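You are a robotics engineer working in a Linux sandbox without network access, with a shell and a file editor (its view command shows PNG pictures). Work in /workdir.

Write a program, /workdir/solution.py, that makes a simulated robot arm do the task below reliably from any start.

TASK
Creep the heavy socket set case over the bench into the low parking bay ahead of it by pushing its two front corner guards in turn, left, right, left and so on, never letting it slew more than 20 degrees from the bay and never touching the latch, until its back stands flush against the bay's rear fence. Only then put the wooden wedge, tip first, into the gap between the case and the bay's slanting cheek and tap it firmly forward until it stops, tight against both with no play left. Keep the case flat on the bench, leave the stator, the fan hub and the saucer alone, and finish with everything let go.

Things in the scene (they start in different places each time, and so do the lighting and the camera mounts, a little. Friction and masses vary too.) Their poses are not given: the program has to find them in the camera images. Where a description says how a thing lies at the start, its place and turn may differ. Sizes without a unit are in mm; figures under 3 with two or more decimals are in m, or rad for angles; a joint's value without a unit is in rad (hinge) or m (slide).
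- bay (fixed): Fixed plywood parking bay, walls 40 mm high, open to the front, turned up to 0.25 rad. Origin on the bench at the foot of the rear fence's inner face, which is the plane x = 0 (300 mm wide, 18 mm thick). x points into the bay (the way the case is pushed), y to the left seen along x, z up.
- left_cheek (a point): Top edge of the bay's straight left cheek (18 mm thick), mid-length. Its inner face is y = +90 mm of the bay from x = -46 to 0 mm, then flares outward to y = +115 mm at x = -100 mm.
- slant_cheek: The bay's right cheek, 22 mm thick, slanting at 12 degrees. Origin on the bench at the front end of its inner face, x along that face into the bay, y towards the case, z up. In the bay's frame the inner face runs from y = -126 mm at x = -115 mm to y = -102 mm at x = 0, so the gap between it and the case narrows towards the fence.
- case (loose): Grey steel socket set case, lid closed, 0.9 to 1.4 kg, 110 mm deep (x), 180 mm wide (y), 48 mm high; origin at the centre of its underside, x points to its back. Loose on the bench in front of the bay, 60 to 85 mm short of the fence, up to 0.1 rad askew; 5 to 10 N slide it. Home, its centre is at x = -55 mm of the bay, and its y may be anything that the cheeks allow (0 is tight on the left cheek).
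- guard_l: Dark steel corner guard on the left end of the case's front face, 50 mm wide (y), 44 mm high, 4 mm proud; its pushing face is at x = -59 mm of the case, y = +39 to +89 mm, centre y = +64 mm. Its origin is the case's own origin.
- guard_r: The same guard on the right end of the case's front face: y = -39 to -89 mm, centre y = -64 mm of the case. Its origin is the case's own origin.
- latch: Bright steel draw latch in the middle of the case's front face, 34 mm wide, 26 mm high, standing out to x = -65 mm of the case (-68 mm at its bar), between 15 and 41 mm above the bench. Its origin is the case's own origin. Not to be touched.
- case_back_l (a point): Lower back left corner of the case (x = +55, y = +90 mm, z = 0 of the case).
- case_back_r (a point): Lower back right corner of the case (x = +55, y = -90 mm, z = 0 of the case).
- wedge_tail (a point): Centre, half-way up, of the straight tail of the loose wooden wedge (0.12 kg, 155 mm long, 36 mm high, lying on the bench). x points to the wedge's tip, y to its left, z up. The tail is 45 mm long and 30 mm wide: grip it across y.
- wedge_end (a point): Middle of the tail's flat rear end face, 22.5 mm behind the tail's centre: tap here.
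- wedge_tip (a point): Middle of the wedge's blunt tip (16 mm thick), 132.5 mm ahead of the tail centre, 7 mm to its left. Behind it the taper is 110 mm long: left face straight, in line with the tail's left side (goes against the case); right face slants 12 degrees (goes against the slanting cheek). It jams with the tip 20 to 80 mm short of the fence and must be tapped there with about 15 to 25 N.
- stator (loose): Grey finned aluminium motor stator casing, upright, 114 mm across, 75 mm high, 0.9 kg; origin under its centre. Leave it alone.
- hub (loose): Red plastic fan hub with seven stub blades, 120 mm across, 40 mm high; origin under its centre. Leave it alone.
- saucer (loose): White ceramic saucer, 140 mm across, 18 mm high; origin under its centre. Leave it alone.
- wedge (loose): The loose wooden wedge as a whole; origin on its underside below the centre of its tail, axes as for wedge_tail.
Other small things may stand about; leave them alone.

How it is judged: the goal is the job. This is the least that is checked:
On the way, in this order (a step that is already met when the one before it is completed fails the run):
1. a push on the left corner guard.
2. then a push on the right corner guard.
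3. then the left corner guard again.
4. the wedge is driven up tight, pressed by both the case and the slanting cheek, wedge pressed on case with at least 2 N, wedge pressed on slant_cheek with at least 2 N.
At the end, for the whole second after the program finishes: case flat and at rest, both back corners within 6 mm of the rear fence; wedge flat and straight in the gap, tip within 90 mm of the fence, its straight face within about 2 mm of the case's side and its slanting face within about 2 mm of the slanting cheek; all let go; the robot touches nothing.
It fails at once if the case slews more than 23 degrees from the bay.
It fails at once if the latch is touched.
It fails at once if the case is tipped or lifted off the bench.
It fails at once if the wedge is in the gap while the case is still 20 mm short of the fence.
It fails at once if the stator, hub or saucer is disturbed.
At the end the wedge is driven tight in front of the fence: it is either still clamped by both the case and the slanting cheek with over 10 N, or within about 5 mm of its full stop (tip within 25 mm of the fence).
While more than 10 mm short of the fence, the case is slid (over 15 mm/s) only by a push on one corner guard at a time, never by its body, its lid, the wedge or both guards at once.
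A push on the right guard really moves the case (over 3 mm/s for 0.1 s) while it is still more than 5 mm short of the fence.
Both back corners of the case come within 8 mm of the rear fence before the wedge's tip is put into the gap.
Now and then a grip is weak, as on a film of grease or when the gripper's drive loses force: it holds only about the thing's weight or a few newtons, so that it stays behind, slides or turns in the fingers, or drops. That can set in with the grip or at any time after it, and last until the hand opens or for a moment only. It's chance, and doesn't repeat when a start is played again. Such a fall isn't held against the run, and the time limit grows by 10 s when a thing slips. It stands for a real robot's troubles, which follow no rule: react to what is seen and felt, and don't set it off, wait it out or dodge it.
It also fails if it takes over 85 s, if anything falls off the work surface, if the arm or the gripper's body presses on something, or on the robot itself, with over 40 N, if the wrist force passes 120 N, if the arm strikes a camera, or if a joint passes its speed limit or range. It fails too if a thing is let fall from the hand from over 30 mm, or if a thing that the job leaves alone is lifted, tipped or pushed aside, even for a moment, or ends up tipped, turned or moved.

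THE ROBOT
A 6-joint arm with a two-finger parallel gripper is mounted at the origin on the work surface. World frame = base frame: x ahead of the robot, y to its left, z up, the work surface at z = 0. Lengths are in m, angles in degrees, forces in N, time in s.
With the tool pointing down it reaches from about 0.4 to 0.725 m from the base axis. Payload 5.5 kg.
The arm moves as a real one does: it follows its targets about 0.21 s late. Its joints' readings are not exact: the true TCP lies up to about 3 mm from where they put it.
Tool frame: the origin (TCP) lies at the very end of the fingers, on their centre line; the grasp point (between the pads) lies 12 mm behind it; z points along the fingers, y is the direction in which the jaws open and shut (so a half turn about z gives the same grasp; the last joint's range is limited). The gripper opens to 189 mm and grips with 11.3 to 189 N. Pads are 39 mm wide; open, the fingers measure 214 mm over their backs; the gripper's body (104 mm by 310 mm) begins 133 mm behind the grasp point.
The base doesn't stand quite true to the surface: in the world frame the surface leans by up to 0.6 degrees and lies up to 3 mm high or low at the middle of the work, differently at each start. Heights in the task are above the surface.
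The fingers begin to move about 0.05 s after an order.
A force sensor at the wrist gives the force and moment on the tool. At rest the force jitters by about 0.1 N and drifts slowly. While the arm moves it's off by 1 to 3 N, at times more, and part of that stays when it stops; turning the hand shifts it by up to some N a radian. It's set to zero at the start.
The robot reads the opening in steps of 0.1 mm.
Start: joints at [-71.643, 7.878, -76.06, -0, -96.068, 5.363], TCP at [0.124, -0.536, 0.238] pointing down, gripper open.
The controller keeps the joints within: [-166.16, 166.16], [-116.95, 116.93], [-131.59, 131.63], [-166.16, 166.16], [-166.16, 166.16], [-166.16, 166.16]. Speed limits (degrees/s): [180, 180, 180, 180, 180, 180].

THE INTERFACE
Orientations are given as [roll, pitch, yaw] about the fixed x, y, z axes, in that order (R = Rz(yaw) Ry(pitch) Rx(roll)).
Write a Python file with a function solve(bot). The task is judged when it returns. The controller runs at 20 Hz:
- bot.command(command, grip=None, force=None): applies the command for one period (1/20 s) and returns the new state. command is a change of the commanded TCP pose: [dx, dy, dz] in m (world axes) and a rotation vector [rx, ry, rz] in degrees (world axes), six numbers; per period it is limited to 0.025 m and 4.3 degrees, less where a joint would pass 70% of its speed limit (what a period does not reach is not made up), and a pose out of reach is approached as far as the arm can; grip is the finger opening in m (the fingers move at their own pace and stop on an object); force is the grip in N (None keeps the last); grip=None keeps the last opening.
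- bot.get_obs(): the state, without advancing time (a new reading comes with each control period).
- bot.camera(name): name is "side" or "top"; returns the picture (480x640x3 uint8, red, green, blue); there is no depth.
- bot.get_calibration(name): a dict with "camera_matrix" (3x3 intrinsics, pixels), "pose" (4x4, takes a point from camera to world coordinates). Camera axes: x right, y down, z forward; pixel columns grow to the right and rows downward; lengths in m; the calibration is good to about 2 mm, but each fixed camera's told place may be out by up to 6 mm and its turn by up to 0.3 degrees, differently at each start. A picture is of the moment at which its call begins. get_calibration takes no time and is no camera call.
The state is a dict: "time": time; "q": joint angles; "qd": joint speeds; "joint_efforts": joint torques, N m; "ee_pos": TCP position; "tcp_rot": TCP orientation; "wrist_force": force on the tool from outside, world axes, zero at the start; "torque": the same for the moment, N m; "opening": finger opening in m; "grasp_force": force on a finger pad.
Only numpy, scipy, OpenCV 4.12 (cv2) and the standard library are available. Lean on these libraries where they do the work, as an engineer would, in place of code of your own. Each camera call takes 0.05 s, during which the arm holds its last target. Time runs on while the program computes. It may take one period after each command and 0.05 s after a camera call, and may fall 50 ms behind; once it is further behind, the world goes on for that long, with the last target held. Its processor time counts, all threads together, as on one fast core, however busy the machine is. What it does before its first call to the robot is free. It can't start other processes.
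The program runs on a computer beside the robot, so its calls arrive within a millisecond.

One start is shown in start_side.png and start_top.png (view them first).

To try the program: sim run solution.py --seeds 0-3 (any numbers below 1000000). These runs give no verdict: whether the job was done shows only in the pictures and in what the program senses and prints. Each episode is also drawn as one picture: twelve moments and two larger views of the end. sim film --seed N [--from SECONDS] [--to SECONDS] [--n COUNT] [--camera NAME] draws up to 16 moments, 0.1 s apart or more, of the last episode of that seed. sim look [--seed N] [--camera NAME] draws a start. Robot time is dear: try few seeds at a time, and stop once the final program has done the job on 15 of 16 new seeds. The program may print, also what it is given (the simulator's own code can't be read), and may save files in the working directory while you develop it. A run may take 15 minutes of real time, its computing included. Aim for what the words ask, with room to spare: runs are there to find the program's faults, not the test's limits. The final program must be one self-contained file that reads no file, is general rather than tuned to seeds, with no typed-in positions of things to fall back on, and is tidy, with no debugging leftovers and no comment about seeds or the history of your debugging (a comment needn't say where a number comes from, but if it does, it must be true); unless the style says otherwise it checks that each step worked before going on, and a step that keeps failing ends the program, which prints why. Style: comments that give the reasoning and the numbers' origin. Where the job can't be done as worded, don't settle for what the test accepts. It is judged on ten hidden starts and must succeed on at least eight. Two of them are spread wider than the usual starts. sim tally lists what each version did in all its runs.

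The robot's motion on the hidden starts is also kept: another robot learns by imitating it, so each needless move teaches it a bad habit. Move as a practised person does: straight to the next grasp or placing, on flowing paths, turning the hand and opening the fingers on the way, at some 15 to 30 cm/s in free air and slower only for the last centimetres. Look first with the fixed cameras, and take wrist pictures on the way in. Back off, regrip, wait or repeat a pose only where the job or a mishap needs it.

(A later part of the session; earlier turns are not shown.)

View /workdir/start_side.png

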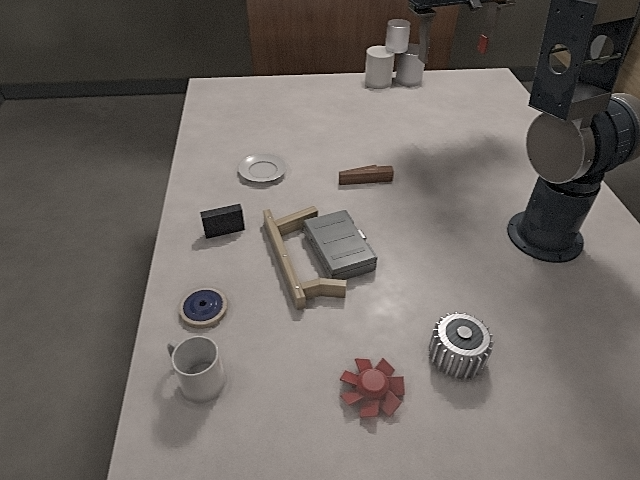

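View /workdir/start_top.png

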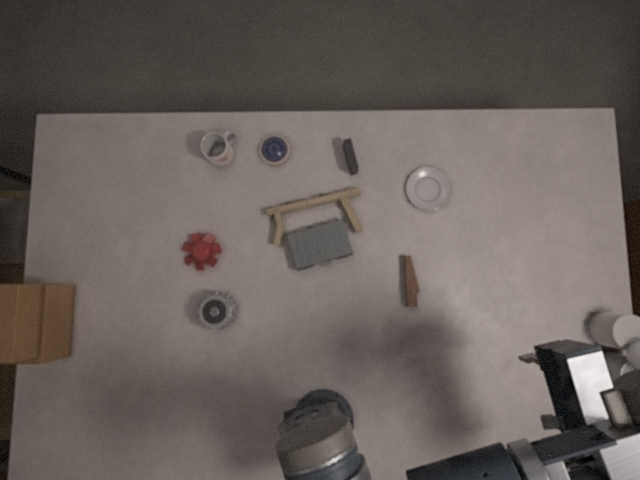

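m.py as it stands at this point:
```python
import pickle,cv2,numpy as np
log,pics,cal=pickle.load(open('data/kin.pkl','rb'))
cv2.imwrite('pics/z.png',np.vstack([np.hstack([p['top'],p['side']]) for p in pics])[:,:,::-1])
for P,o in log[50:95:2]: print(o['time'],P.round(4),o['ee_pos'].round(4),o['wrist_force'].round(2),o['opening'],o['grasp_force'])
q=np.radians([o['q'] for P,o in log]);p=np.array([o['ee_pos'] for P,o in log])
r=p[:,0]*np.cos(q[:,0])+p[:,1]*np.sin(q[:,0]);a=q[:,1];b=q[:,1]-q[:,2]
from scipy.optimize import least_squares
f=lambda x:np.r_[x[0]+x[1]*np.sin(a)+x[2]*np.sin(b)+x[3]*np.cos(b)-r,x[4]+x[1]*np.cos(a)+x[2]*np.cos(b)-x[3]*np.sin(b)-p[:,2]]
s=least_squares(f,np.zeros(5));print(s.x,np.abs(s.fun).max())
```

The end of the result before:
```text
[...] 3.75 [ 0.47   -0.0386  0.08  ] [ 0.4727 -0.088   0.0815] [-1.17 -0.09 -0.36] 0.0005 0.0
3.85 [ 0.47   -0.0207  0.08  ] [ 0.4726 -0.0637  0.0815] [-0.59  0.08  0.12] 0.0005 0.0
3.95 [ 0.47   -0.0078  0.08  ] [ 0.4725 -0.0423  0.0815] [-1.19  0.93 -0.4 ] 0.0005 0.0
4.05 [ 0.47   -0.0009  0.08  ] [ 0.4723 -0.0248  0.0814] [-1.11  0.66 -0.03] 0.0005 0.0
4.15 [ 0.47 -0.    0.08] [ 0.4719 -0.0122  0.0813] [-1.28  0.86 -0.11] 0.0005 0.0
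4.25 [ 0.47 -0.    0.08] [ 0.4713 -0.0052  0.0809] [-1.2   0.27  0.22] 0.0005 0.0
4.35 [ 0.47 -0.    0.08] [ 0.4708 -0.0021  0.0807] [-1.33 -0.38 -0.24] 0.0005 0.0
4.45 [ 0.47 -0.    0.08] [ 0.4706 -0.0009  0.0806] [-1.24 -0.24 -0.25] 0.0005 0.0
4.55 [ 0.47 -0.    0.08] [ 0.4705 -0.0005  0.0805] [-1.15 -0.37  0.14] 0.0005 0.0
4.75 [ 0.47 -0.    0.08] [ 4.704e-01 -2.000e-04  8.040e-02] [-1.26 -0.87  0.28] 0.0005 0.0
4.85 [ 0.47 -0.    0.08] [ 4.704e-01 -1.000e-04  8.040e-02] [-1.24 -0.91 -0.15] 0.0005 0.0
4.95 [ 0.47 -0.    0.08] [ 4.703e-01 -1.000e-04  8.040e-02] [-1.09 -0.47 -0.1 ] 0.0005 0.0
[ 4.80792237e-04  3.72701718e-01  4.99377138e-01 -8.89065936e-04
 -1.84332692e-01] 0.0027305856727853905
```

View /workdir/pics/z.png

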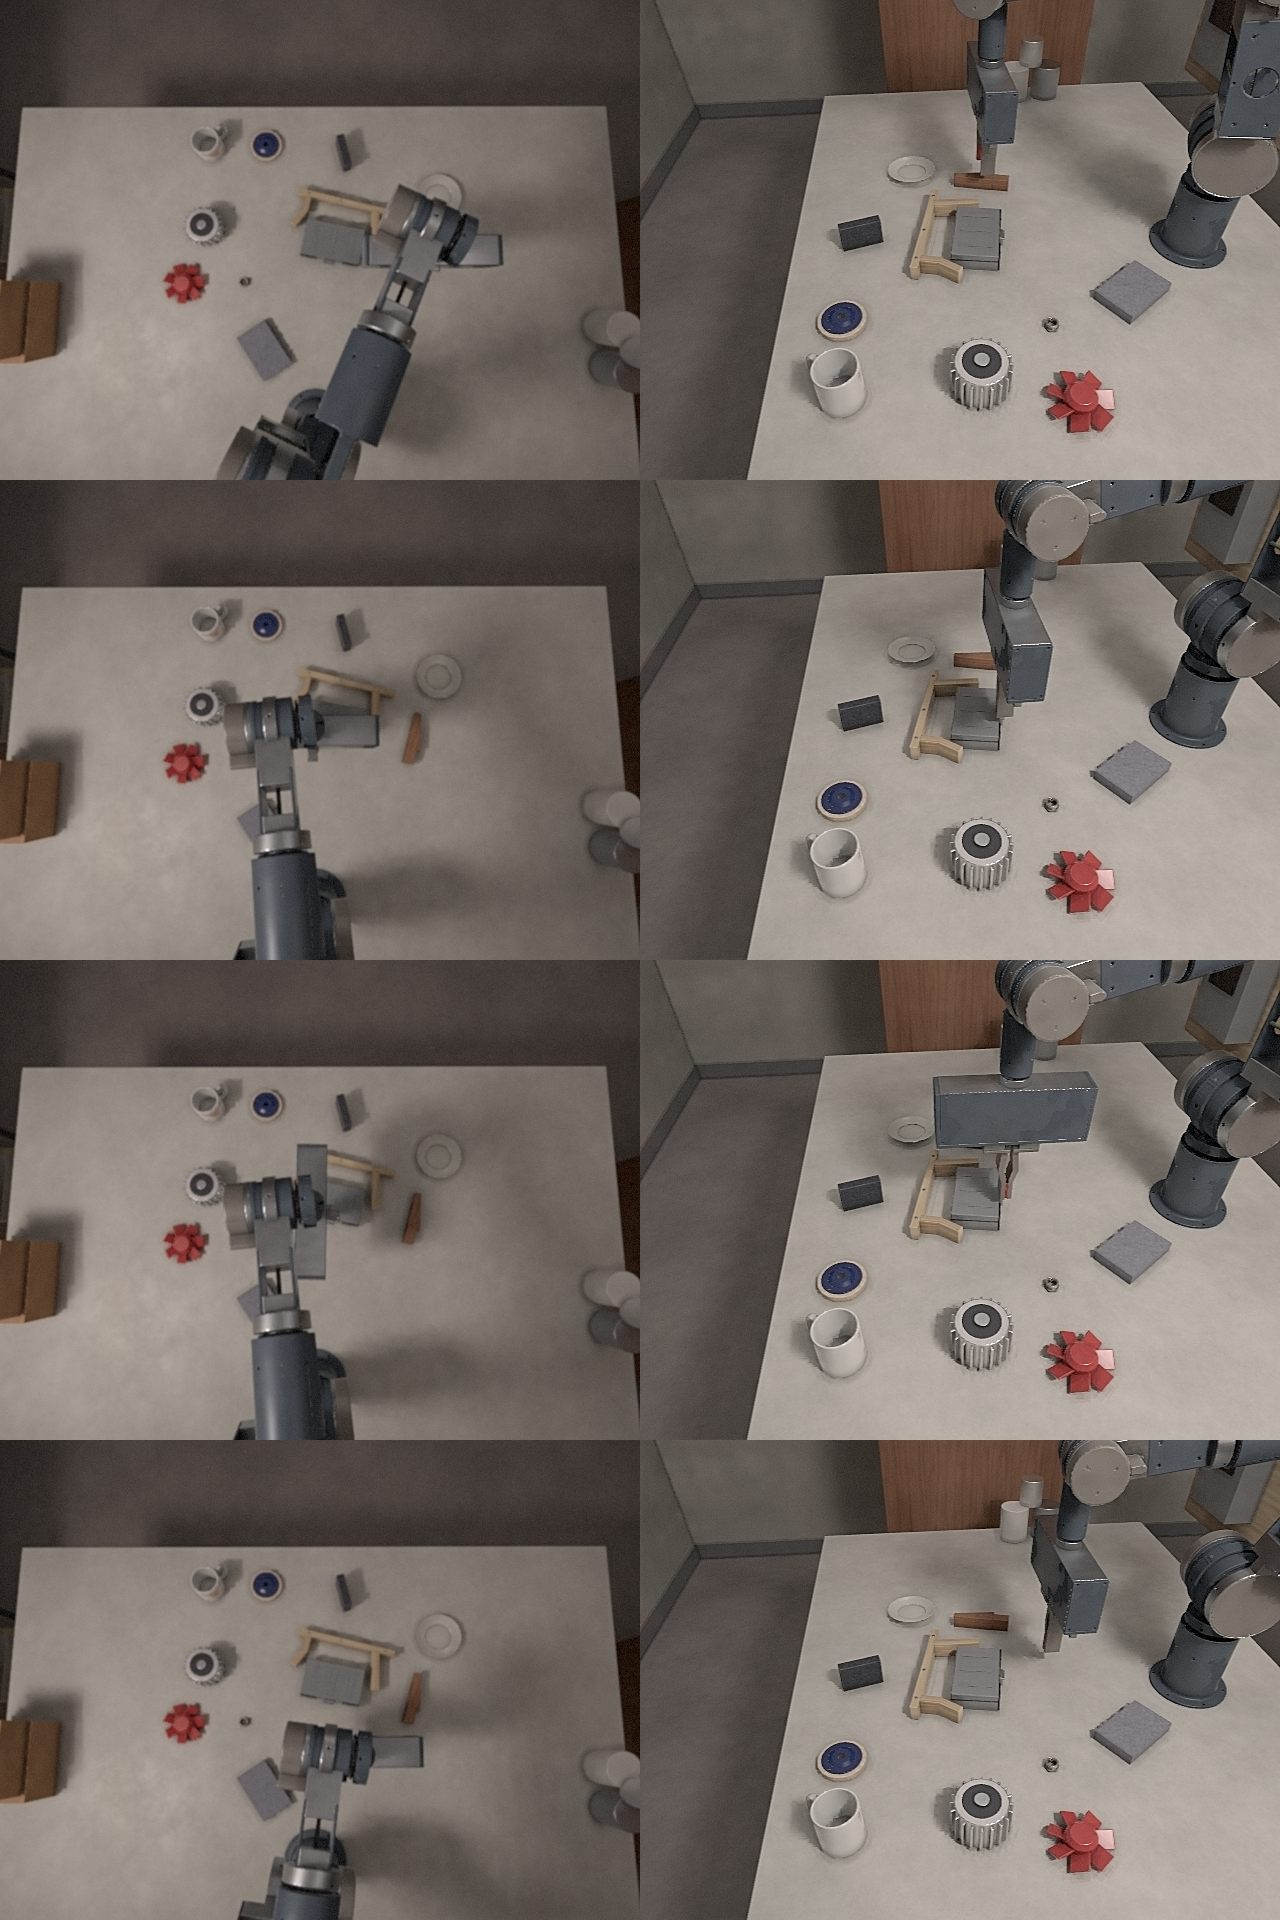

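```bash
cd /workdir; cat > m.py <<'E'
import pickle,cv2,numpy as np,glob
from scipy.spatial.transform import Rotation as Ro
log,pics,cal=pickle.load(open('data/kin.pkl','rb'))
c=cal['side'];out=[]
for p in pics:
    R=Ro.from_euler('xyz',p['obs']['tcp_rot'],degrees=True).as_matrix()
    def pr(X):
        X=(np.array(X,float)@R.T+p['obs']['ee_pos']-c['pose'][:3,3])@c['pose'][:3,:3]@c['camera_matrix'].T
        return X[...,:2]/X[...,2:]
    u,v=pr([0,0,0]).astype(int);x0,y0=u-70,v-120
    im=cv2.resize(p['side'][y0:y0+140,x0:x0+140,::-1],None,fx=6,fy=6,interpolation=cv2.INTER_CUBIC)
    w=p['obs']['opening']/2+.0125
    for b in ([.0195,w,0,-.04],[.052,.155,-.145,-.25]):
        for sx in(-1,1):
            for sy in(-1,1):
                for z in b[2:]:
                    q=(pr([sx*b[0],sy*b[1],z])-[x0,y0]+.5)*6
                    cv2.circle(im,tuple(q.astype(int)),3,(0,255,0),-1)
    out.append(im)
cv2.imwrite('pics/z.png',np.vstack([np.hstack(out[:2]),np.hstack(out[2:])]))
D=[pickle.load(open(f,'rb')) for f in sorted(glob.glob('data/p_*'))]
o=[]
for d in D[:12]:
    L=np.log(cv2.GaussianBlur(d['top'][0].astype(np.float32),(0,0),1)+4)[120:330,150:480]
    L-=np.median(L.reshape(-1,3),0)
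    a=L[...,0]-L[...,1];b=L[...,1]-L[...,2]
    o.append(np.clip(np.dstack([-(a+b)*1500,b*600,a*400]),0,255))
    print(np.percentile(a,[.5,98,99.5]).round(2),np.percentile(b,[.5,98,99.5]).round(2))
cv2.imwrite('pics/z2.png',np.vstack([np.hstack(o[i:i+4]) for i in(0,4,8)]).astype(np.uint8))
E
python3 m.py
```

View /workdir/pics/z.png

View /workdir/pics/z2.png

```text
[-0.05  0.27  0.87] [-0.3   0.13  0.18]
[-0.03  0.21  0.8 ] [-0.23  0.12  0.17]
[-0.06  0.26  0.78] [-0.29  0.15  0.24]
[-0.05  0.28  0.86] [-0.22  0.16  0.2 ]
[-0.06  0.2   0.85] [-0.25  0.14  0.2 ]
[-0.04  0.24  0.91] [-0.14  0.12  0.16]
[-0.04  0.21  0.67] [-0.18  0.11  0.16]
[-0.04  0.24  0.85] [-0.3   0.13  0.17]
[-0.05  0.26  0.93] [-0.29  0.12  0.16]
[-0.07  0.24  0.8 ] [-0.27  0.12  0.19]
[-0.03  0.24  0.78] [-0.09  0.13  0.17]
[-0.04  0.22  0.58] [-0.21  0.11  0.14]
```

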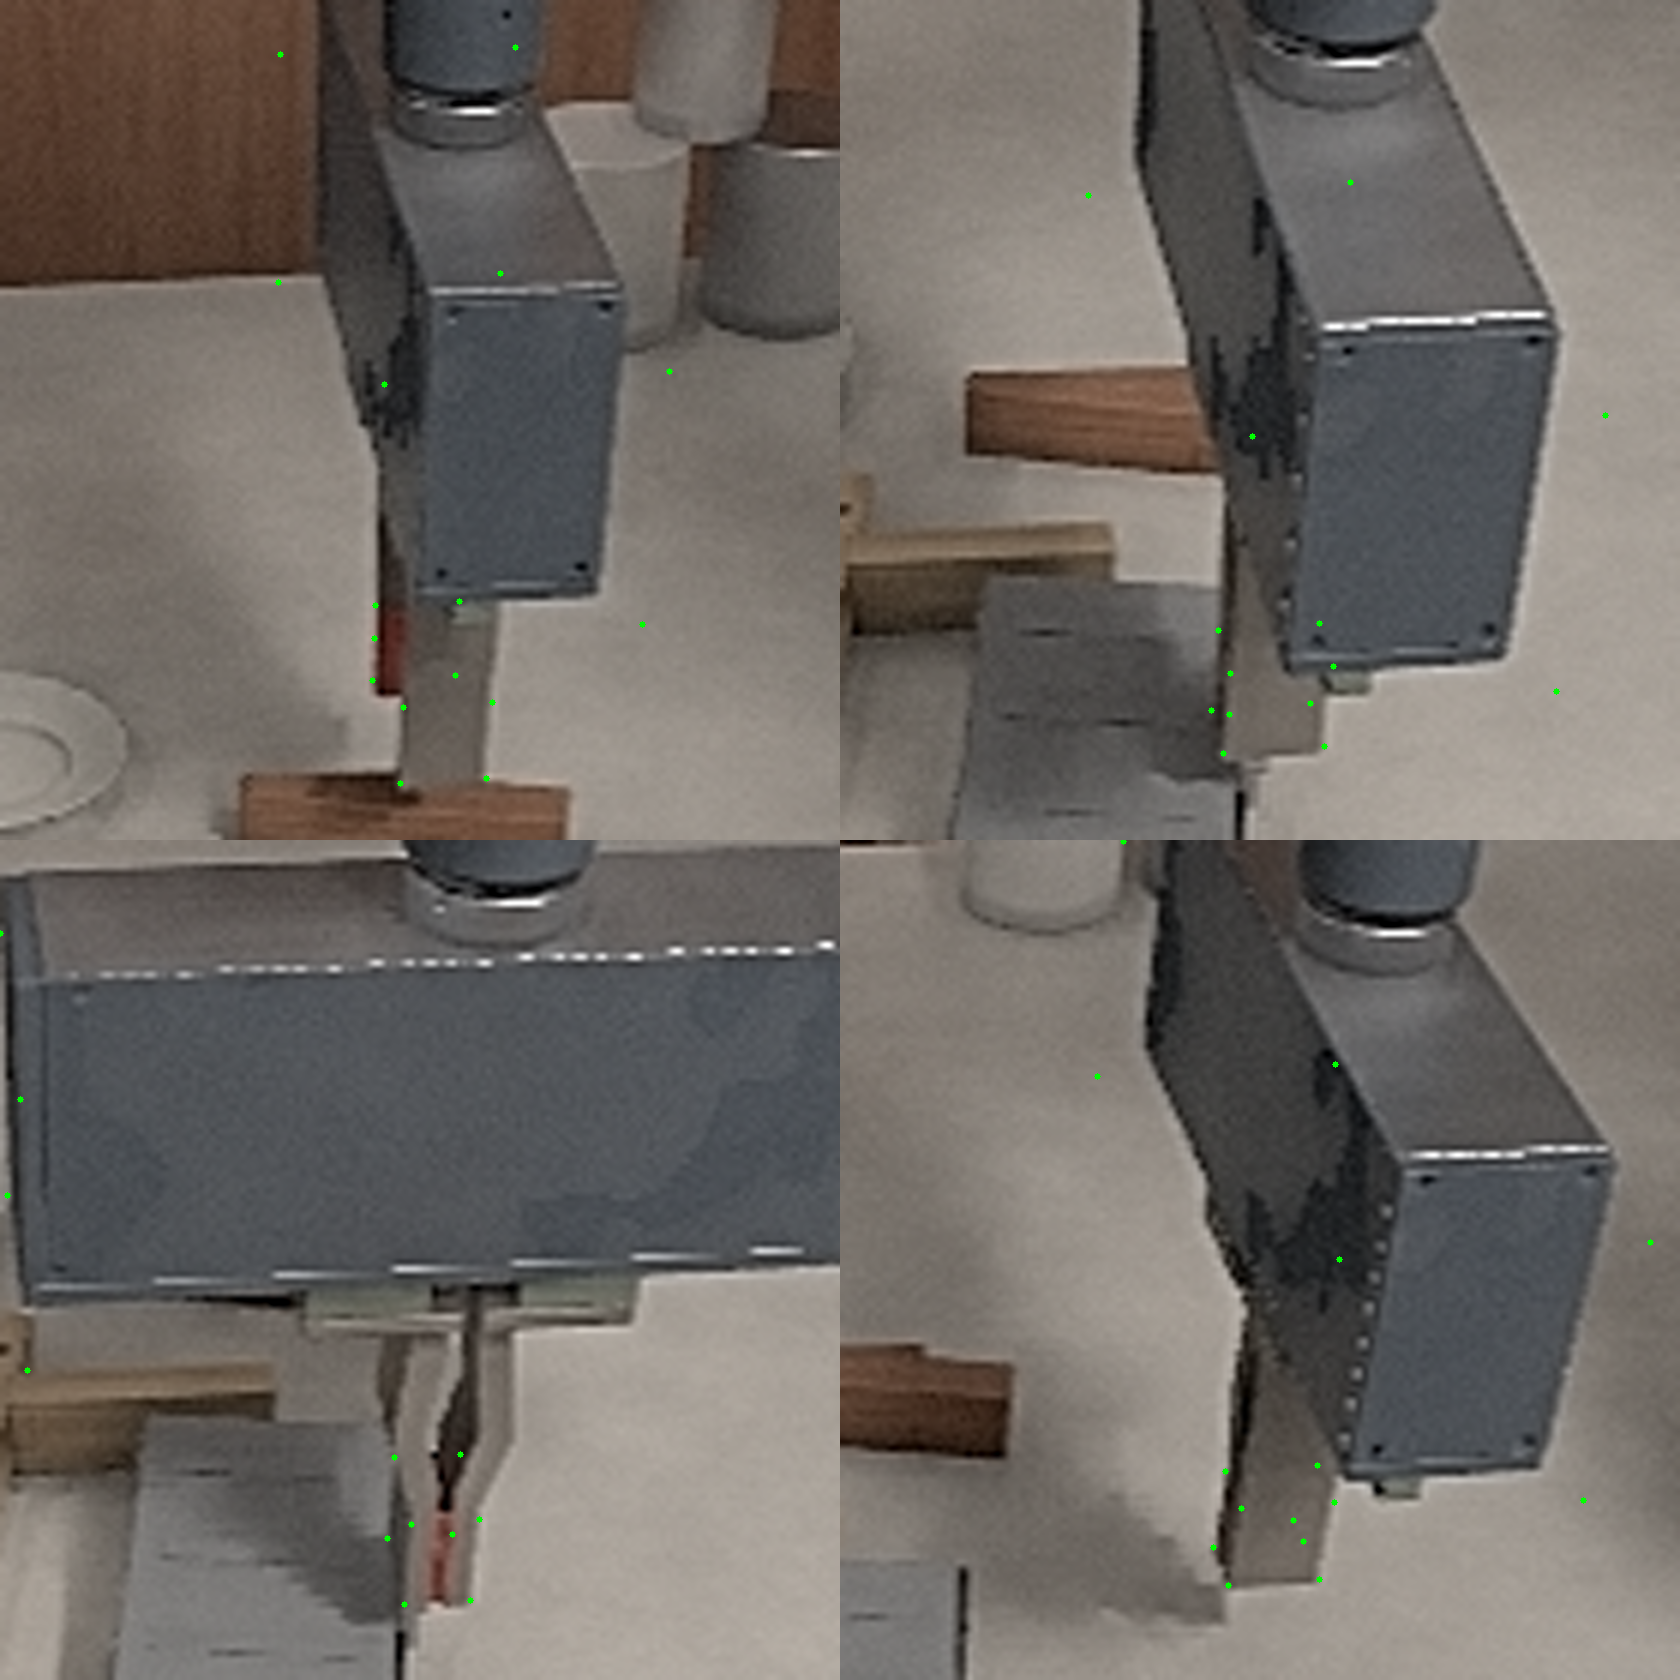

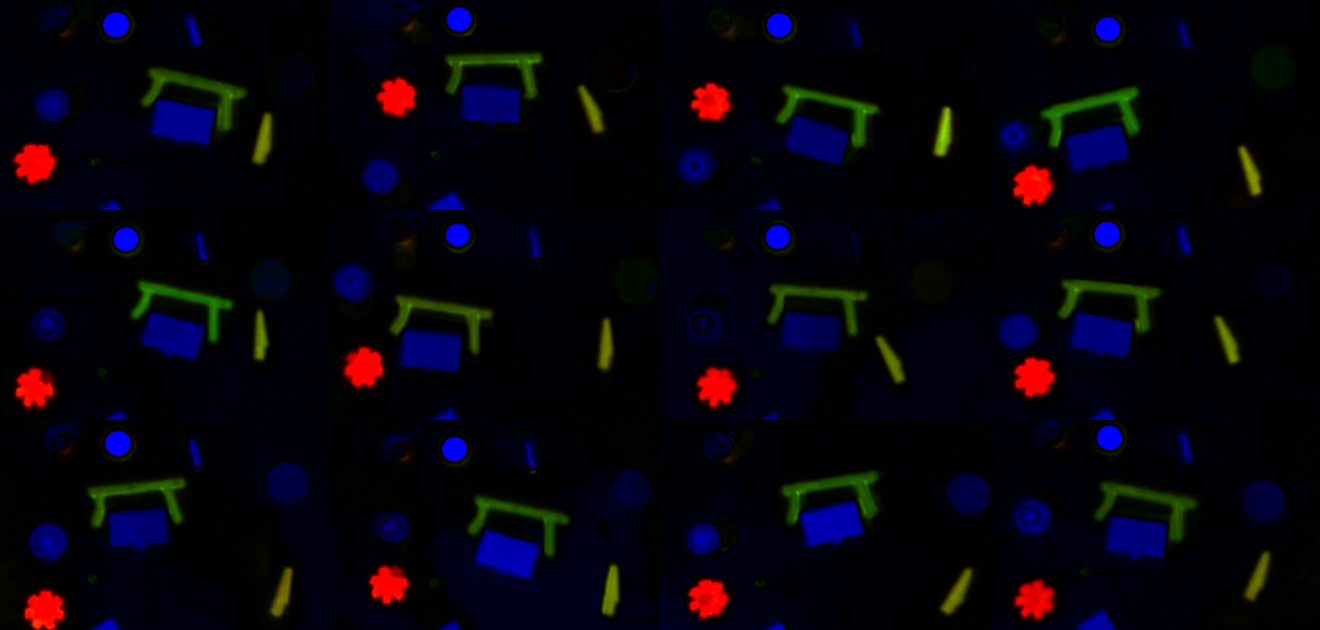

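```bash
cd /workdir; cat > vis.py <<'E'
import cv2
import numpy as np
from scipy.optimize import least_squares
from scipy.spatial.transform import Rotation

cv2.setNumThreads(1)
MM = 1e-3


class Failure(Exception):
    """A step that could not be completed; the message says why."""


# ---------------------------------------------------------------- geometry
# A planar pose is (x, y, yaw) in m and rad; a frame is a 4x4 matrix.

def turn(yaw):
    c, s = np.cos(yaw), np.sin(yaw)
    return np.array([[c, -s], [s, c]])


def wrap(angle):
    return (angle + np.pi) % (2 * np.pi) - np.pi


def compose(a, b):
    """Pose b, given in the frame of pose a, in a's parent frame."""
    return np.r_[a[:2] + turn(a[2]) @ np.asarray(b[:2]), a[2] + b[2]]


def relative(a, b):
    """Pose b in the frame of pose a."""
    return np.r_[turn(-a[2]) @ (np.asarray(b[:2]) - a[:2]), wrap(b[2] - a[2])]


def frame(pose):
    """Frame of (x, y, yaw), or of (x, y, yaw, z, pitch) for a thing off the bench."""
    z, pitch = pose[3:] if len(pose) == 5 else (0.0, 0.0)
    T = np.eye(4)
    T[:3, :3] = cv2.Rodrigues(np.array([0, 0, pose[2]], float))[0] @ \
        cv2.Rodrigues(np.array([0, pitch, 0], float))[0]
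    T[:3, 3] = pose[0], pose[1], z
    return T


def apply(T, points):
    return points @ T[:3, :3].T + T[:3, 3]


def rect(x0, x1, y0, y1):
    return [(x0, y0), (x1, y0), (x1, y1), (x0, y1)]


class Shape:
    """Upright four-sided prisms, each (anticlockwise outline, bottom, top) in mm."""

    def __init__(self, *prisms):
        self.corners, planes, points, tangents = [], [], [], []
        for outline, z0, z1 in prisms:
            outline = np.array(outline, float)
            low, high = (np.c_[outline, np.full(4, z)] * MM for z in (z0, z1))
            self.corners.append(np.r_[low, high])
            side = np.roll(low, -1, 0) - low
            normal = np.cross(side, [0, 0, 1]) / np.linalg.norm(side, axis=1)[:, None]
            planes.append(np.r_[np.c_[normal, -(normal * low).sum(1)],
                                [[0, 0, 1, -z1 * MM], [0, 0, -1, z0 * MM]]])
            for a, b in zip(np.r_[low, high, low], np.r_[low + side, high + side, high]):
                length = np.linalg.norm(b - a)
                n = max(1, int(length / (8 * MM)))   # one outline sample per 8 mm
                points.append(a + np.outer((np.arange(n) + 0.5) / n, b - a))
                tangents.append(np.tile((b - a) / length, (n, 1)))
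        self.planes = np.array(planes)
        self.points, self.tangents = np.vstack(points), np.vstack(tangents)

    def depth(self, T, eye, rays):
        """Where each ray from the eye enters the shape at frame T (inf if it misses)."""
        normals = self.planes[..., :3] @ T[:3, :3].T
        height = (normals @ (eye - T[:3, 3]) + self.planes[..., 3])[..., None]
        slope = normals @ rays.T + 1e-12
        t = -height / slope
        enter = np.where(slope < 0, t, 0).max(1)
        leave = np.where(slope > 0, t, np.inf).min(1)
        return np.where(enter < leave, enter, np.inf).min(0)


SHAPES = {
    "bay": Shape((rect(0, 18, -170, 130), 0, 40),
                 (rect(-46, 0, 90, 108), 0, 40),
                 ([(-100, 115), (-46, 90), (-38.4, 106.3), (-92.4, 131.3)], 0, 40),
                 ([(-110.5, -147.5), (4.5, -123.5), (0, -102), (-115, -126)], 0, 40)),
    "case": Shape((rect(-55, 55, -90, 90), 0, 48)),
    "wedge": Shape((rect(-22.5, 22.5, -15, 15), 0, 36),
                   ([(22.5, -24.4), (132.5, -1), (132.5, 15), (22.5, 15)], 0, 36)),
}
# Guards and latch are not the lid's colour, so the case's front is left out of the fit.
FITTINGS = Shape((rect(-70, -54, -91, 91), 0, 47))


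def hand_shape(opening):
    """Fingers, body and wrist about the TCP, with room to spare: what the hand may hide."""
    half = opening / MM / 2
    return Shape((rect(-26, 26, -half - 26, half + 26), -6, 150),
                 (rect(-42, 42, -165, 165), 135, 300),
                 (rect(-70, 70, -90, 90), 300, 600))


# ------------------------------------------------------------------ vision

class Camera:
    def __init__(self, calibration):
        self.K = np.array(calibration["camera_matrix"], float)
        self.pose = np.array(calibration["pose"], float)
        self.chroma = None
        self.colours = {}

    def load(self, picture):
        """Keep log(R/G) and log(G/B): shadows hardly change these ratios."""
        log = cv2.log(cv2.GaussianBlur(picture.astype(np.float32), (0, 0), 0.8) + 4)
        self.chroma = cv2.transform(log, np.float32([[1, -1, 0], [0, 1, -1]]))

    def project(self, points, pose=None):
        pose = self.pose if pose is None else pose
        p = (points - pose[:3, 3]) @ pose[:3, :3] @ self.K.T
        return p[..., :2] / p[..., 2:]

    def rays(self, pixels):
        return np.c_[pixels, np.ones(len(pixels))] @ np.linalg.inv(self.K).T @ self.pose[:3, :3].T

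    def sample(self, pixels):
        return cv2.remap(self.chroma, pixels.astype(np.float32), None, cv2.INTER_LINEAR,
                         borderMode=cv2.BORDER_REPLICATE)

    def seen(self, bodies, pixels):
        """Name and depth of the nearest body behind each pixel."""
        eye, rays = self.pose[:3, 3], self.rays(pixels)
        depths = np.array([shape.depth(T, eye, rays) for _, shape, T in bodies]
                          + [np.full(len(rays), 10.0)])
        names = np.array([name for name, _, _ in bodies] + ["bench"])
        return names[depths.argmin(0)], depths.min(0)

    def learn_colours(self, bodies):
        """Median colour of each thing, and of the bench about them, in this light."""
        outline = self.project(np.vstack([apply(T, shape.points) for _, shape, T in bodies]))
        (u0, v0), (u1, v1) = outline.min(0), outline.max(0)
        pixels = np.mgrid[u0:u1:3, v0:v1:3].reshape(2, -1).T
        names, _ = self.seen(bodies, pixels)
        values = self.sample(pixels[None])[0]
        self.colours = {name: np.median(values[names == name], 0)
                        for name in set(names) - {"unknown"}}

    def outline(self, bodies, name, reach):
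        """Look for a body's outline within `reach` pixels of where the model puts it.

        Returns the body's points, the outline's normals in the picture, the measured
        positions along these normals, and a weight for each (0 where no edge shows).
        """
        shape, T = next((s, T) for n, s, T in bodies if n == name)
        world = apply(T, shape.points)
        pixel = self.project(world)
        along = self.project(world + MM * shape.tangents @ T[:3, :3].T) - pixel
        along /= np.linalg.norm(along, axis=1)[:, None]
        normal = along[:, ::-1] * [1, -1]

        # Usable points are unhidden, with this body on one side and one known thing on the other.
        probes = pixel + np.array([-2.5, -0.2, 0.2, 2.5])[:, None, None] * normal
        names, depth = (a.reshape(4, -1) for a in self.seen(bodies, probes.reshape(-1, 2)))
        own_depth = (world - self.pose[:3, 3]) @ self.pose[:3, 2]
        keep = ((names[0] == names[1]) & (names[2] == names[3])
                & ((names[1] == name) != (names[2] == name))
                & np.isin(names, list(self.colours)).all(0)
                & (depth.min(0, where=[[False], [True], [True], [False]], initial=10) > own_depth - 5 * MM))
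        pixel, along, normal, names = pixel[keep], along[keep], normal[keep], names[:, keep]
        if not keep.any():
            return shape.points[keep], normal, np.zeros(0), np.zeros(0)

        # The edge is where the colour steps best from the one thing's to the other's.
        step = np.array([self.colours[b] - self.colours[a] for a, b in zip(names[0], names[3])])
        contrast = np.linalg.norm(step, axis=1) + 1e-6
        offsets = np.arange(-reach - 4, reach + 4.1, 0.5)
        line = pixel[:, None] + offsets[:, None] * normal[:, None]
        profile = np.mean([self.sample(line + k * along[:, None]) for k in (-1.5, 0, 1.5)], 0)
        share = np.einsum("nok,nk->no", profile, step) / contrast[:, None] ** 2
        t = np.arange(-3.5, 3.6, 0.5)
        kernel = t * np.exp(-t ** 2 / 4.5)
        response = cv2.filter2D(share, -1, kernel[None] / kernel[t > 0].sum())
        response, offsets = response[:, 7:-7], offsets[7:-7]
        best = 1 + response[:, 1:-1].argmax(1)
        before, peak, after = (response[np.arange(len(best)), best + k] for k in (-1, 0, 1))
        shift = offsets[best] + 0.25 * (after - before) / np.maximum(2 * peak - before - after, 1e-6)
        good = (peak > 0.35) & (peak >= before) & (peak >= after)
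        weight = good * np.minimum(contrast / 0.15, 1)
        return shape.points[keep], normal, (pixel * normal).sum(1) + shift * good, weight

    def search(self, name, channel, centre, span, yaws, ignore=()):
        """Coarse pose of a thing on the bench by template matching; also the score, up to 1.

        The picture is laid flat on the bench, `span` either way about `centre`; `channel`
        weighs the two colour ratios, and the bodies in `ignore` are painted out.
        """
        cell, eye = 4 * MM, self.pose[:3, 3]

        def paint(image, shape, T, origin, value):
            for corners in shape.corners:
                p = apply(T, corners) - eye
                flat = (eye[:2] - p[:, :2] * eye[2] / p[:, 2:] - origin) / cell
                cv2.fillConvexPoly(image, cv2.convexHull(np.int32(flat[:, ::-1] * 16)), value, shift=4)

        radius = np.linalg.norm(SHAPES[name].points[:, :2], axis=1).max() + 0.04
        half, n = int(radius / cell), np.int32(np.array(span) / cell)
        origin = centre - (n + half) * cell
        grid = np.indices(2 * (n + half) + 1).transpose(1, 2, 0) * cell + origin
        flat = self.sample(self.project(np.dstack([grid, np.zeros(grid.shape[:2])]))) @ np.float32(channel)
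        # Clipped, so that one strongly coloured thing (the red hub) cannot outweigh the shape.
        flat = np.clip(flat - np.median(flat), -0.03, 0.3)
        for _, shape, T in ignore:
            hidden = np.zeros(flat.shape, np.uint8)
            paint(hidden, shape, T, origin, 1)
            flat[cv2.dilate(hidden, np.ones((3, 3))) > 0] = 0
        best = (-1.0, None)
        for yaw in yaws:
            mask = np.zeros((2 * half + 1,) * 2, np.uint8)
            paint(mask, SHAPES[name], frame([*centre, yaw]), centre - half * cell, 1)
            x, y, w, h = cv2.boundingRect(cv2.dilate(mask, np.ones((9, 9))))
            template = cv2.GaussianBlur(np.float32(mask[y:y + h, x:x + w]), (0, 0), 0.8)
            scores = cv2.matchTemplate(flat[y:y + h + 2 * n[0], x:x + w + 2 * n[1]], template,
                                       cv2.TM_CCOEFF_NORMED)
            _, score, _, (j, i) = cv2.minMaxLoc(scores)
            if score > best[0]:
                best = (score, np.r_[centre + ([i, j] - n) * cell, yaw])
        return best[1], best[0]


def bodies_at(poses):
    bodies = [(name, SHAPES[name], frame(pose)) for name, pose in poses.items()]
    if "case" in poses:
        bodies.append(("unknown", FITTINGS, frame(poses["case"])))
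    return bodies


def misfit(camera, camera_pose, pose, outline):
    """Weighted distances in pixels between a model's outline and the measured one."""
    points, normal, measured, weight = outline
    pixel = camera.project(apply(frame(pose), points), camera_pose)
    return weight * ((pixel * normal).sum(1) - measured)


def matched_share(camera, pose, outline):
    """Share of the visible outline that lies within 1.5 pixels of a measured edge."""
    weight = outline[3]
    close = np.abs(misfit(camera, camera.pose, pose, outline)) < 1.5 * weight
    return close.sum() / max(len(weight), 15)


def survey(top, side):
    """Poses of bay, case and wedge from both cameras, whose own poses are corrected too."""
    # The search area covers the arm's reach in front of the base.
    bay, bay_score = top.search("bay", (0, 1), np.array([0.65, 0.0]), (0.2, 0.35),
                                np.radians(np.arange(-30, 31, 3)))
    poses = {"bay": bay}
    poses["case"], case_score = top.search(
        "case", (-1, -1), compose(bay, [-0.128, 0, 0])[:2], (0.06, 0.06),
        bay[2] + np.radians(np.arange(-14, 15, 2)), bodies_at(poses))
    poses["wedge"], wedge_score = top.search(
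        "wedge", (1, 1), np.array([0.52, 0.0]), (0.24, 0.55),
        np.radians(np.arange(-180, 180, 6)), bodies_at(poses))
    print(bay_score, case_score, wedge_score)
    for name, score in zip(poses, (bay_score, case_score, wedge_score)):
        if score < 0.5:
            raise Failure(f"cannot find the {name} in the top picture")

    # Each camera may shift and turn about the bay: some 4 mm and 0.3 degrees (one sigma),
    # which covers the stated calibration error and the bench's lean.
    cameras, told = (top, side), (top.pose, side.pose)
    pivot = np.r_[bay[:2], 0]
    sigma = np.tile([4 * MM] * 3 + [np.radians(0.3)] * 3, 2)

    def unpack(x):
        camera_poses = []
        for pose, change in zip(told, (x[:12] * sigma).reshape(2, 6)):
            T = np.eye(4)
            T[:3, :3] = cv2.Rodrigues(change[3:])[0]
            T[:3, 3] = pivot + change[:3] - T[:3, :3] @ pivot
            camera_poses.append(T @ pose)
        return camera_poses, dict(zip(poses, x[12:].reshape(3, 3)))

    def residuals(x):
        camera_poses, now = unpack(x)
        # Neighbouring samples share their errors, so the priors are weighed up.
        return np.concatenate([x[:12]] + [misfit(cameras[i], camera_poses[i], now[name], found)
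                                          for (i, name), found in outlines.items()])

    x = np.r_[np.zeros(12), np.ravel(list(poses.values()))]
    for reach in (8, 4, 2):
        bodies = bodies_at(poses)
        for camera in cameras:
            camera.learn_colours(bodies)
        outlines = {(i, name): camera.outline(bodies, name, reach)
                    for i, camera in enumerate(cameras) for name in poses}
        x = least_squares(residuals, x, loss="soft_l1", f_scale=0.7, x_scale="jac", max_nfev=8).x
        (top.pose, side.pose), poses = unpack(x)
    print(x[:12].round(1), [round(matched_share(cameras[i], poses[n], f),2) for (i,n),f in outlines.items()])
    return poses
E
cat > t.py <<'E'
import pickle,glob,time,sys
from vis import *
np.set_printoptions(suppress=True,linewidth=200)
D=[pickle.load(open(f,'rb')) for f in sorted(glob.glob('data/p_*'))]
out=[];res={}
def draw(cam,pic,poses,k=4,W=200,H=160):
    bodies=bodies_at(poses)
    c=cam.project(np.r_[compose(poses['bay'],[-.08,-.1,0])[:2],0.]).astype(int);x0,y0=c[0]-W//2,c[1]-H//2
    im=cv2.resize(pic[y0:y0+H,x0:x0+W,::-1],None,fx=k,fy=k,interpolation=cv2.INTER_CUBIC)
    for n in poses:
        p,nr,m,w=cam.outline(bodies,n,3);u=cam.project(apply(frame(poses[n]),p));v=u+nr*(m-(u*nr).sum(1))[:,None]
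        for a,b,ww in zip(u,v,w):
            cv2.circle(im,tuple(((a-[x0,y0]+.5)*k).astype(int)),1,(0,255,0),-1)
            if ww>0: cv2.circle(im,tuple(((b-[x0,y0]+.5)*k).astype(int)),1,(0,0,255),-1)
    return im
for d in D:
    t=time.process_time()
    top,side=Camera(d['top_cal']),Camera(d['side_cal']);top.load(d['top'][0]);side.load(d['side'][0])
    P=survey(top,side)
    f=lambda p:(p*[1e3,1e3,57.3]).round(1)
    print(' ',f(P['bay']),f(relative(P['bay'],P['case'])),f(relative(P['bay'],P['wedge'])),round(time.process_time()-t,2))
    out.append(np.hstack([draw(top,d['top'][0],P,5),draw(side,d['side'][0],P,5)]))
cv2.imwrite('pics/z.png',np.vstack([out[0],out[6]]))
E
OMP_NUM_THREADS=1 OPENBLAS_NUM_THREADS=1 python3 t.py
```

View /workdir/pics/z.png

```text
0.8860428929328918 0.9458970427513123 0.9491068720817566
[ -0.7   0.1  -0.5  -0.5 -12.7  -0.4   0.7  -0.1   0.8  -3.1  -5.1   0.4] [np.float64(0.89), np.float64(0.77), np.float64(0.96), np.float64(0.91), np.float64(0.69), np.float64(0.98)]
  [648.2 -78.6 -14.2] [-124.9   -5.6    3.7] [-167.3 -252.4   -3. ] 0.32
0.9238564968109131 0.9204915761947632 1.0
[ 0.1  0.7 -0.7  0.  -5.4 -0.3 -0.2 -0.6  0.1 -0.   0.2  0.3] [np.float64(0.93), np.float64(0.81), np.float64(0.0), np.float64(0.95), np.float64(0.4), np.float64(0.0)]
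  [701.2  55.2   2.4] [-141.1   -8.4   -2.7] [-135.2   50.5  -86.4] 0.24
0.9322315454483032 0.9285143613815308 0.8883353471755981
[ 0.1  0.1  0.  -0.1 -0.3  0.5 -0.1 -0.1  2.7 -0.7 -0.  -0.5] [np.float64(0.86), np.float64(0.79), np.float64(0.96), np.float64(0.95), np.float64(0.64), np.float64(0.98)]
  [602.5   5.1 -11.7] [-128.8   -6.4   -4.4] [ -67.6 -385.8   -2.1] 0.3
0.93065345287323 0.92508864402771 0.9484257102012634
[ 0.1 -1.9  0.3 -0.3 -0.5 -0.1 -0.1  1.9  2.2  1.  -0.7  0.1] [np.float64(0.77), np.float64(0.86), np.float64(0.9), np.float64(0.95), np.float64(0.34), np.float64(1.0)]
  [582.9 227.5  13.1] [-137.7  -11.    -1.2] [-371.4 -449.6    1.3] 0.31
0.9567780494689941 0.9450488686561584 0.9676677584648132
[ 0.4 -0.3  1.9  0.2 -1.8  1.1 -0.4  0.3  1.3 -0.3 -0.4 -1.1] [np.float64(0.98), np.float64(0.83), np.float64(0.96), np.float64(0.95), np.float64(0.65), np.float64(1.0)]
  [650.5 -21.7 -11.9] [-128.2  -10.4   -2.6] [-120.1 -287.1    8.2] 0.29
0.9263210296630859 0.9331425428390503 1.0
[ 0.4  0.1  0.2 -0.3 -1.8  0.2 -0.3 -0.1 -0.3 -0.6 -0.  -0.2] [np.float64(0.93), np.float64(0.71), np.float64(0.0), np.float64(0.94), np.float64(0.47), np.float64(0.0)]
  [597.1 206.4  -7.7] [-135.8   -8.4    5.4] [-133.9   56.   -88.3] 0.25
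0.9356747269630432 0.8774611353874207 0.970846951007843
[ 0.  -0.2  1.  -0.2 -0.6 -0.4 -0.   0.2  1.   0.3  0.2  0.4] [np.float64(1.0), np.float64(0.58), np.float64(0.85), np.float64(0.94), np.float64(0.32), np.float64(1.0)]
  [653.   39.3  -3.9] [-119.3  -11.1   -0.1] [-228.4 -283.9   28.9] 0.29
0.9115573167800903 0.9208499789237976 0.9598555564880371
[-0.   0.   2.8  0.2 -0.3  0.5  0.  -0.  -0.2 -4.6  0.1 -0.5] [np.float64(0.83), np.float64(0.92), np.float64(0.94), np.float64(0.91), np.float64(0.68), np.float64(1.0)]
  [658.7 163.5  -6. ] [-143.5  -11.9   -4.8] [-170.4 -420.8   23.2] 0.3
0.9254336357116699 0.904597818851471 0.9544548392295837
[-0.7 -0.5  1.7  0.3 -3.4  1.   0.7  0.5 -0.3 -0.1 -0.2 -1. ] [np.float64(0.98), np.float64(0.65), np.float64(0.83), np.float64(0.91), np.float64(0.26), np.float64(0.98)]
  [684.9 102.6   8.2] [-124.4  -11.8    0.5] [-419.1 -406.1  -28.3] 0.31
0.9297748804092407 0.9399480819702148 0.9192472696304321
[ 1.3 -0.6  3.2  0.1 -0.7  0.1 -1.3  0.6  1.1 -0.1  0.4 -0.1] [np.float64(0.92), np.float64(0.85), np.float64(0.94), np.float64(0.85), np.float64(0.51), np.float64(0.98)]
  [631.5 -42.6 -13. ] [-140.7   -5.3   -3.5] [-232.4 -347.7    0.4] 0.3
0.8697521686553955 0.9296586513519287 0.9655784368515015
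[ -0.4   0.   -1.3  -0.  -10.4   0.5   0.4  -0.    4.    0.2  -4.3  -0.5] [np.float64(0.8), np.float64(0.76), np.float64(0.94), np.float64(0.9), np.float64(0.23), np.float64(0.98)]
  [713.1   6.6   8.2] [-130.9   -6.4    4.8] [-429.3 -309.9  -45. ] 0.28
0.8909175395965576 0.9226017594337463 0.9745564460754395
[-0.1  0.7 -0.5 -0.6 -6.8  0.2  0.1 -0.7  0.7 -0.5 -1.4 -0.2] [np.float64(0.85), np.float64(0.9), np.float64(0.96), np.float64(0.92), np.float64(0.28), np.float64(0.98)]
  [650.   44.2  -9.8] [-132.9  -12.     4.3] [-228.4 -389.9  -14.4] 0.2
```

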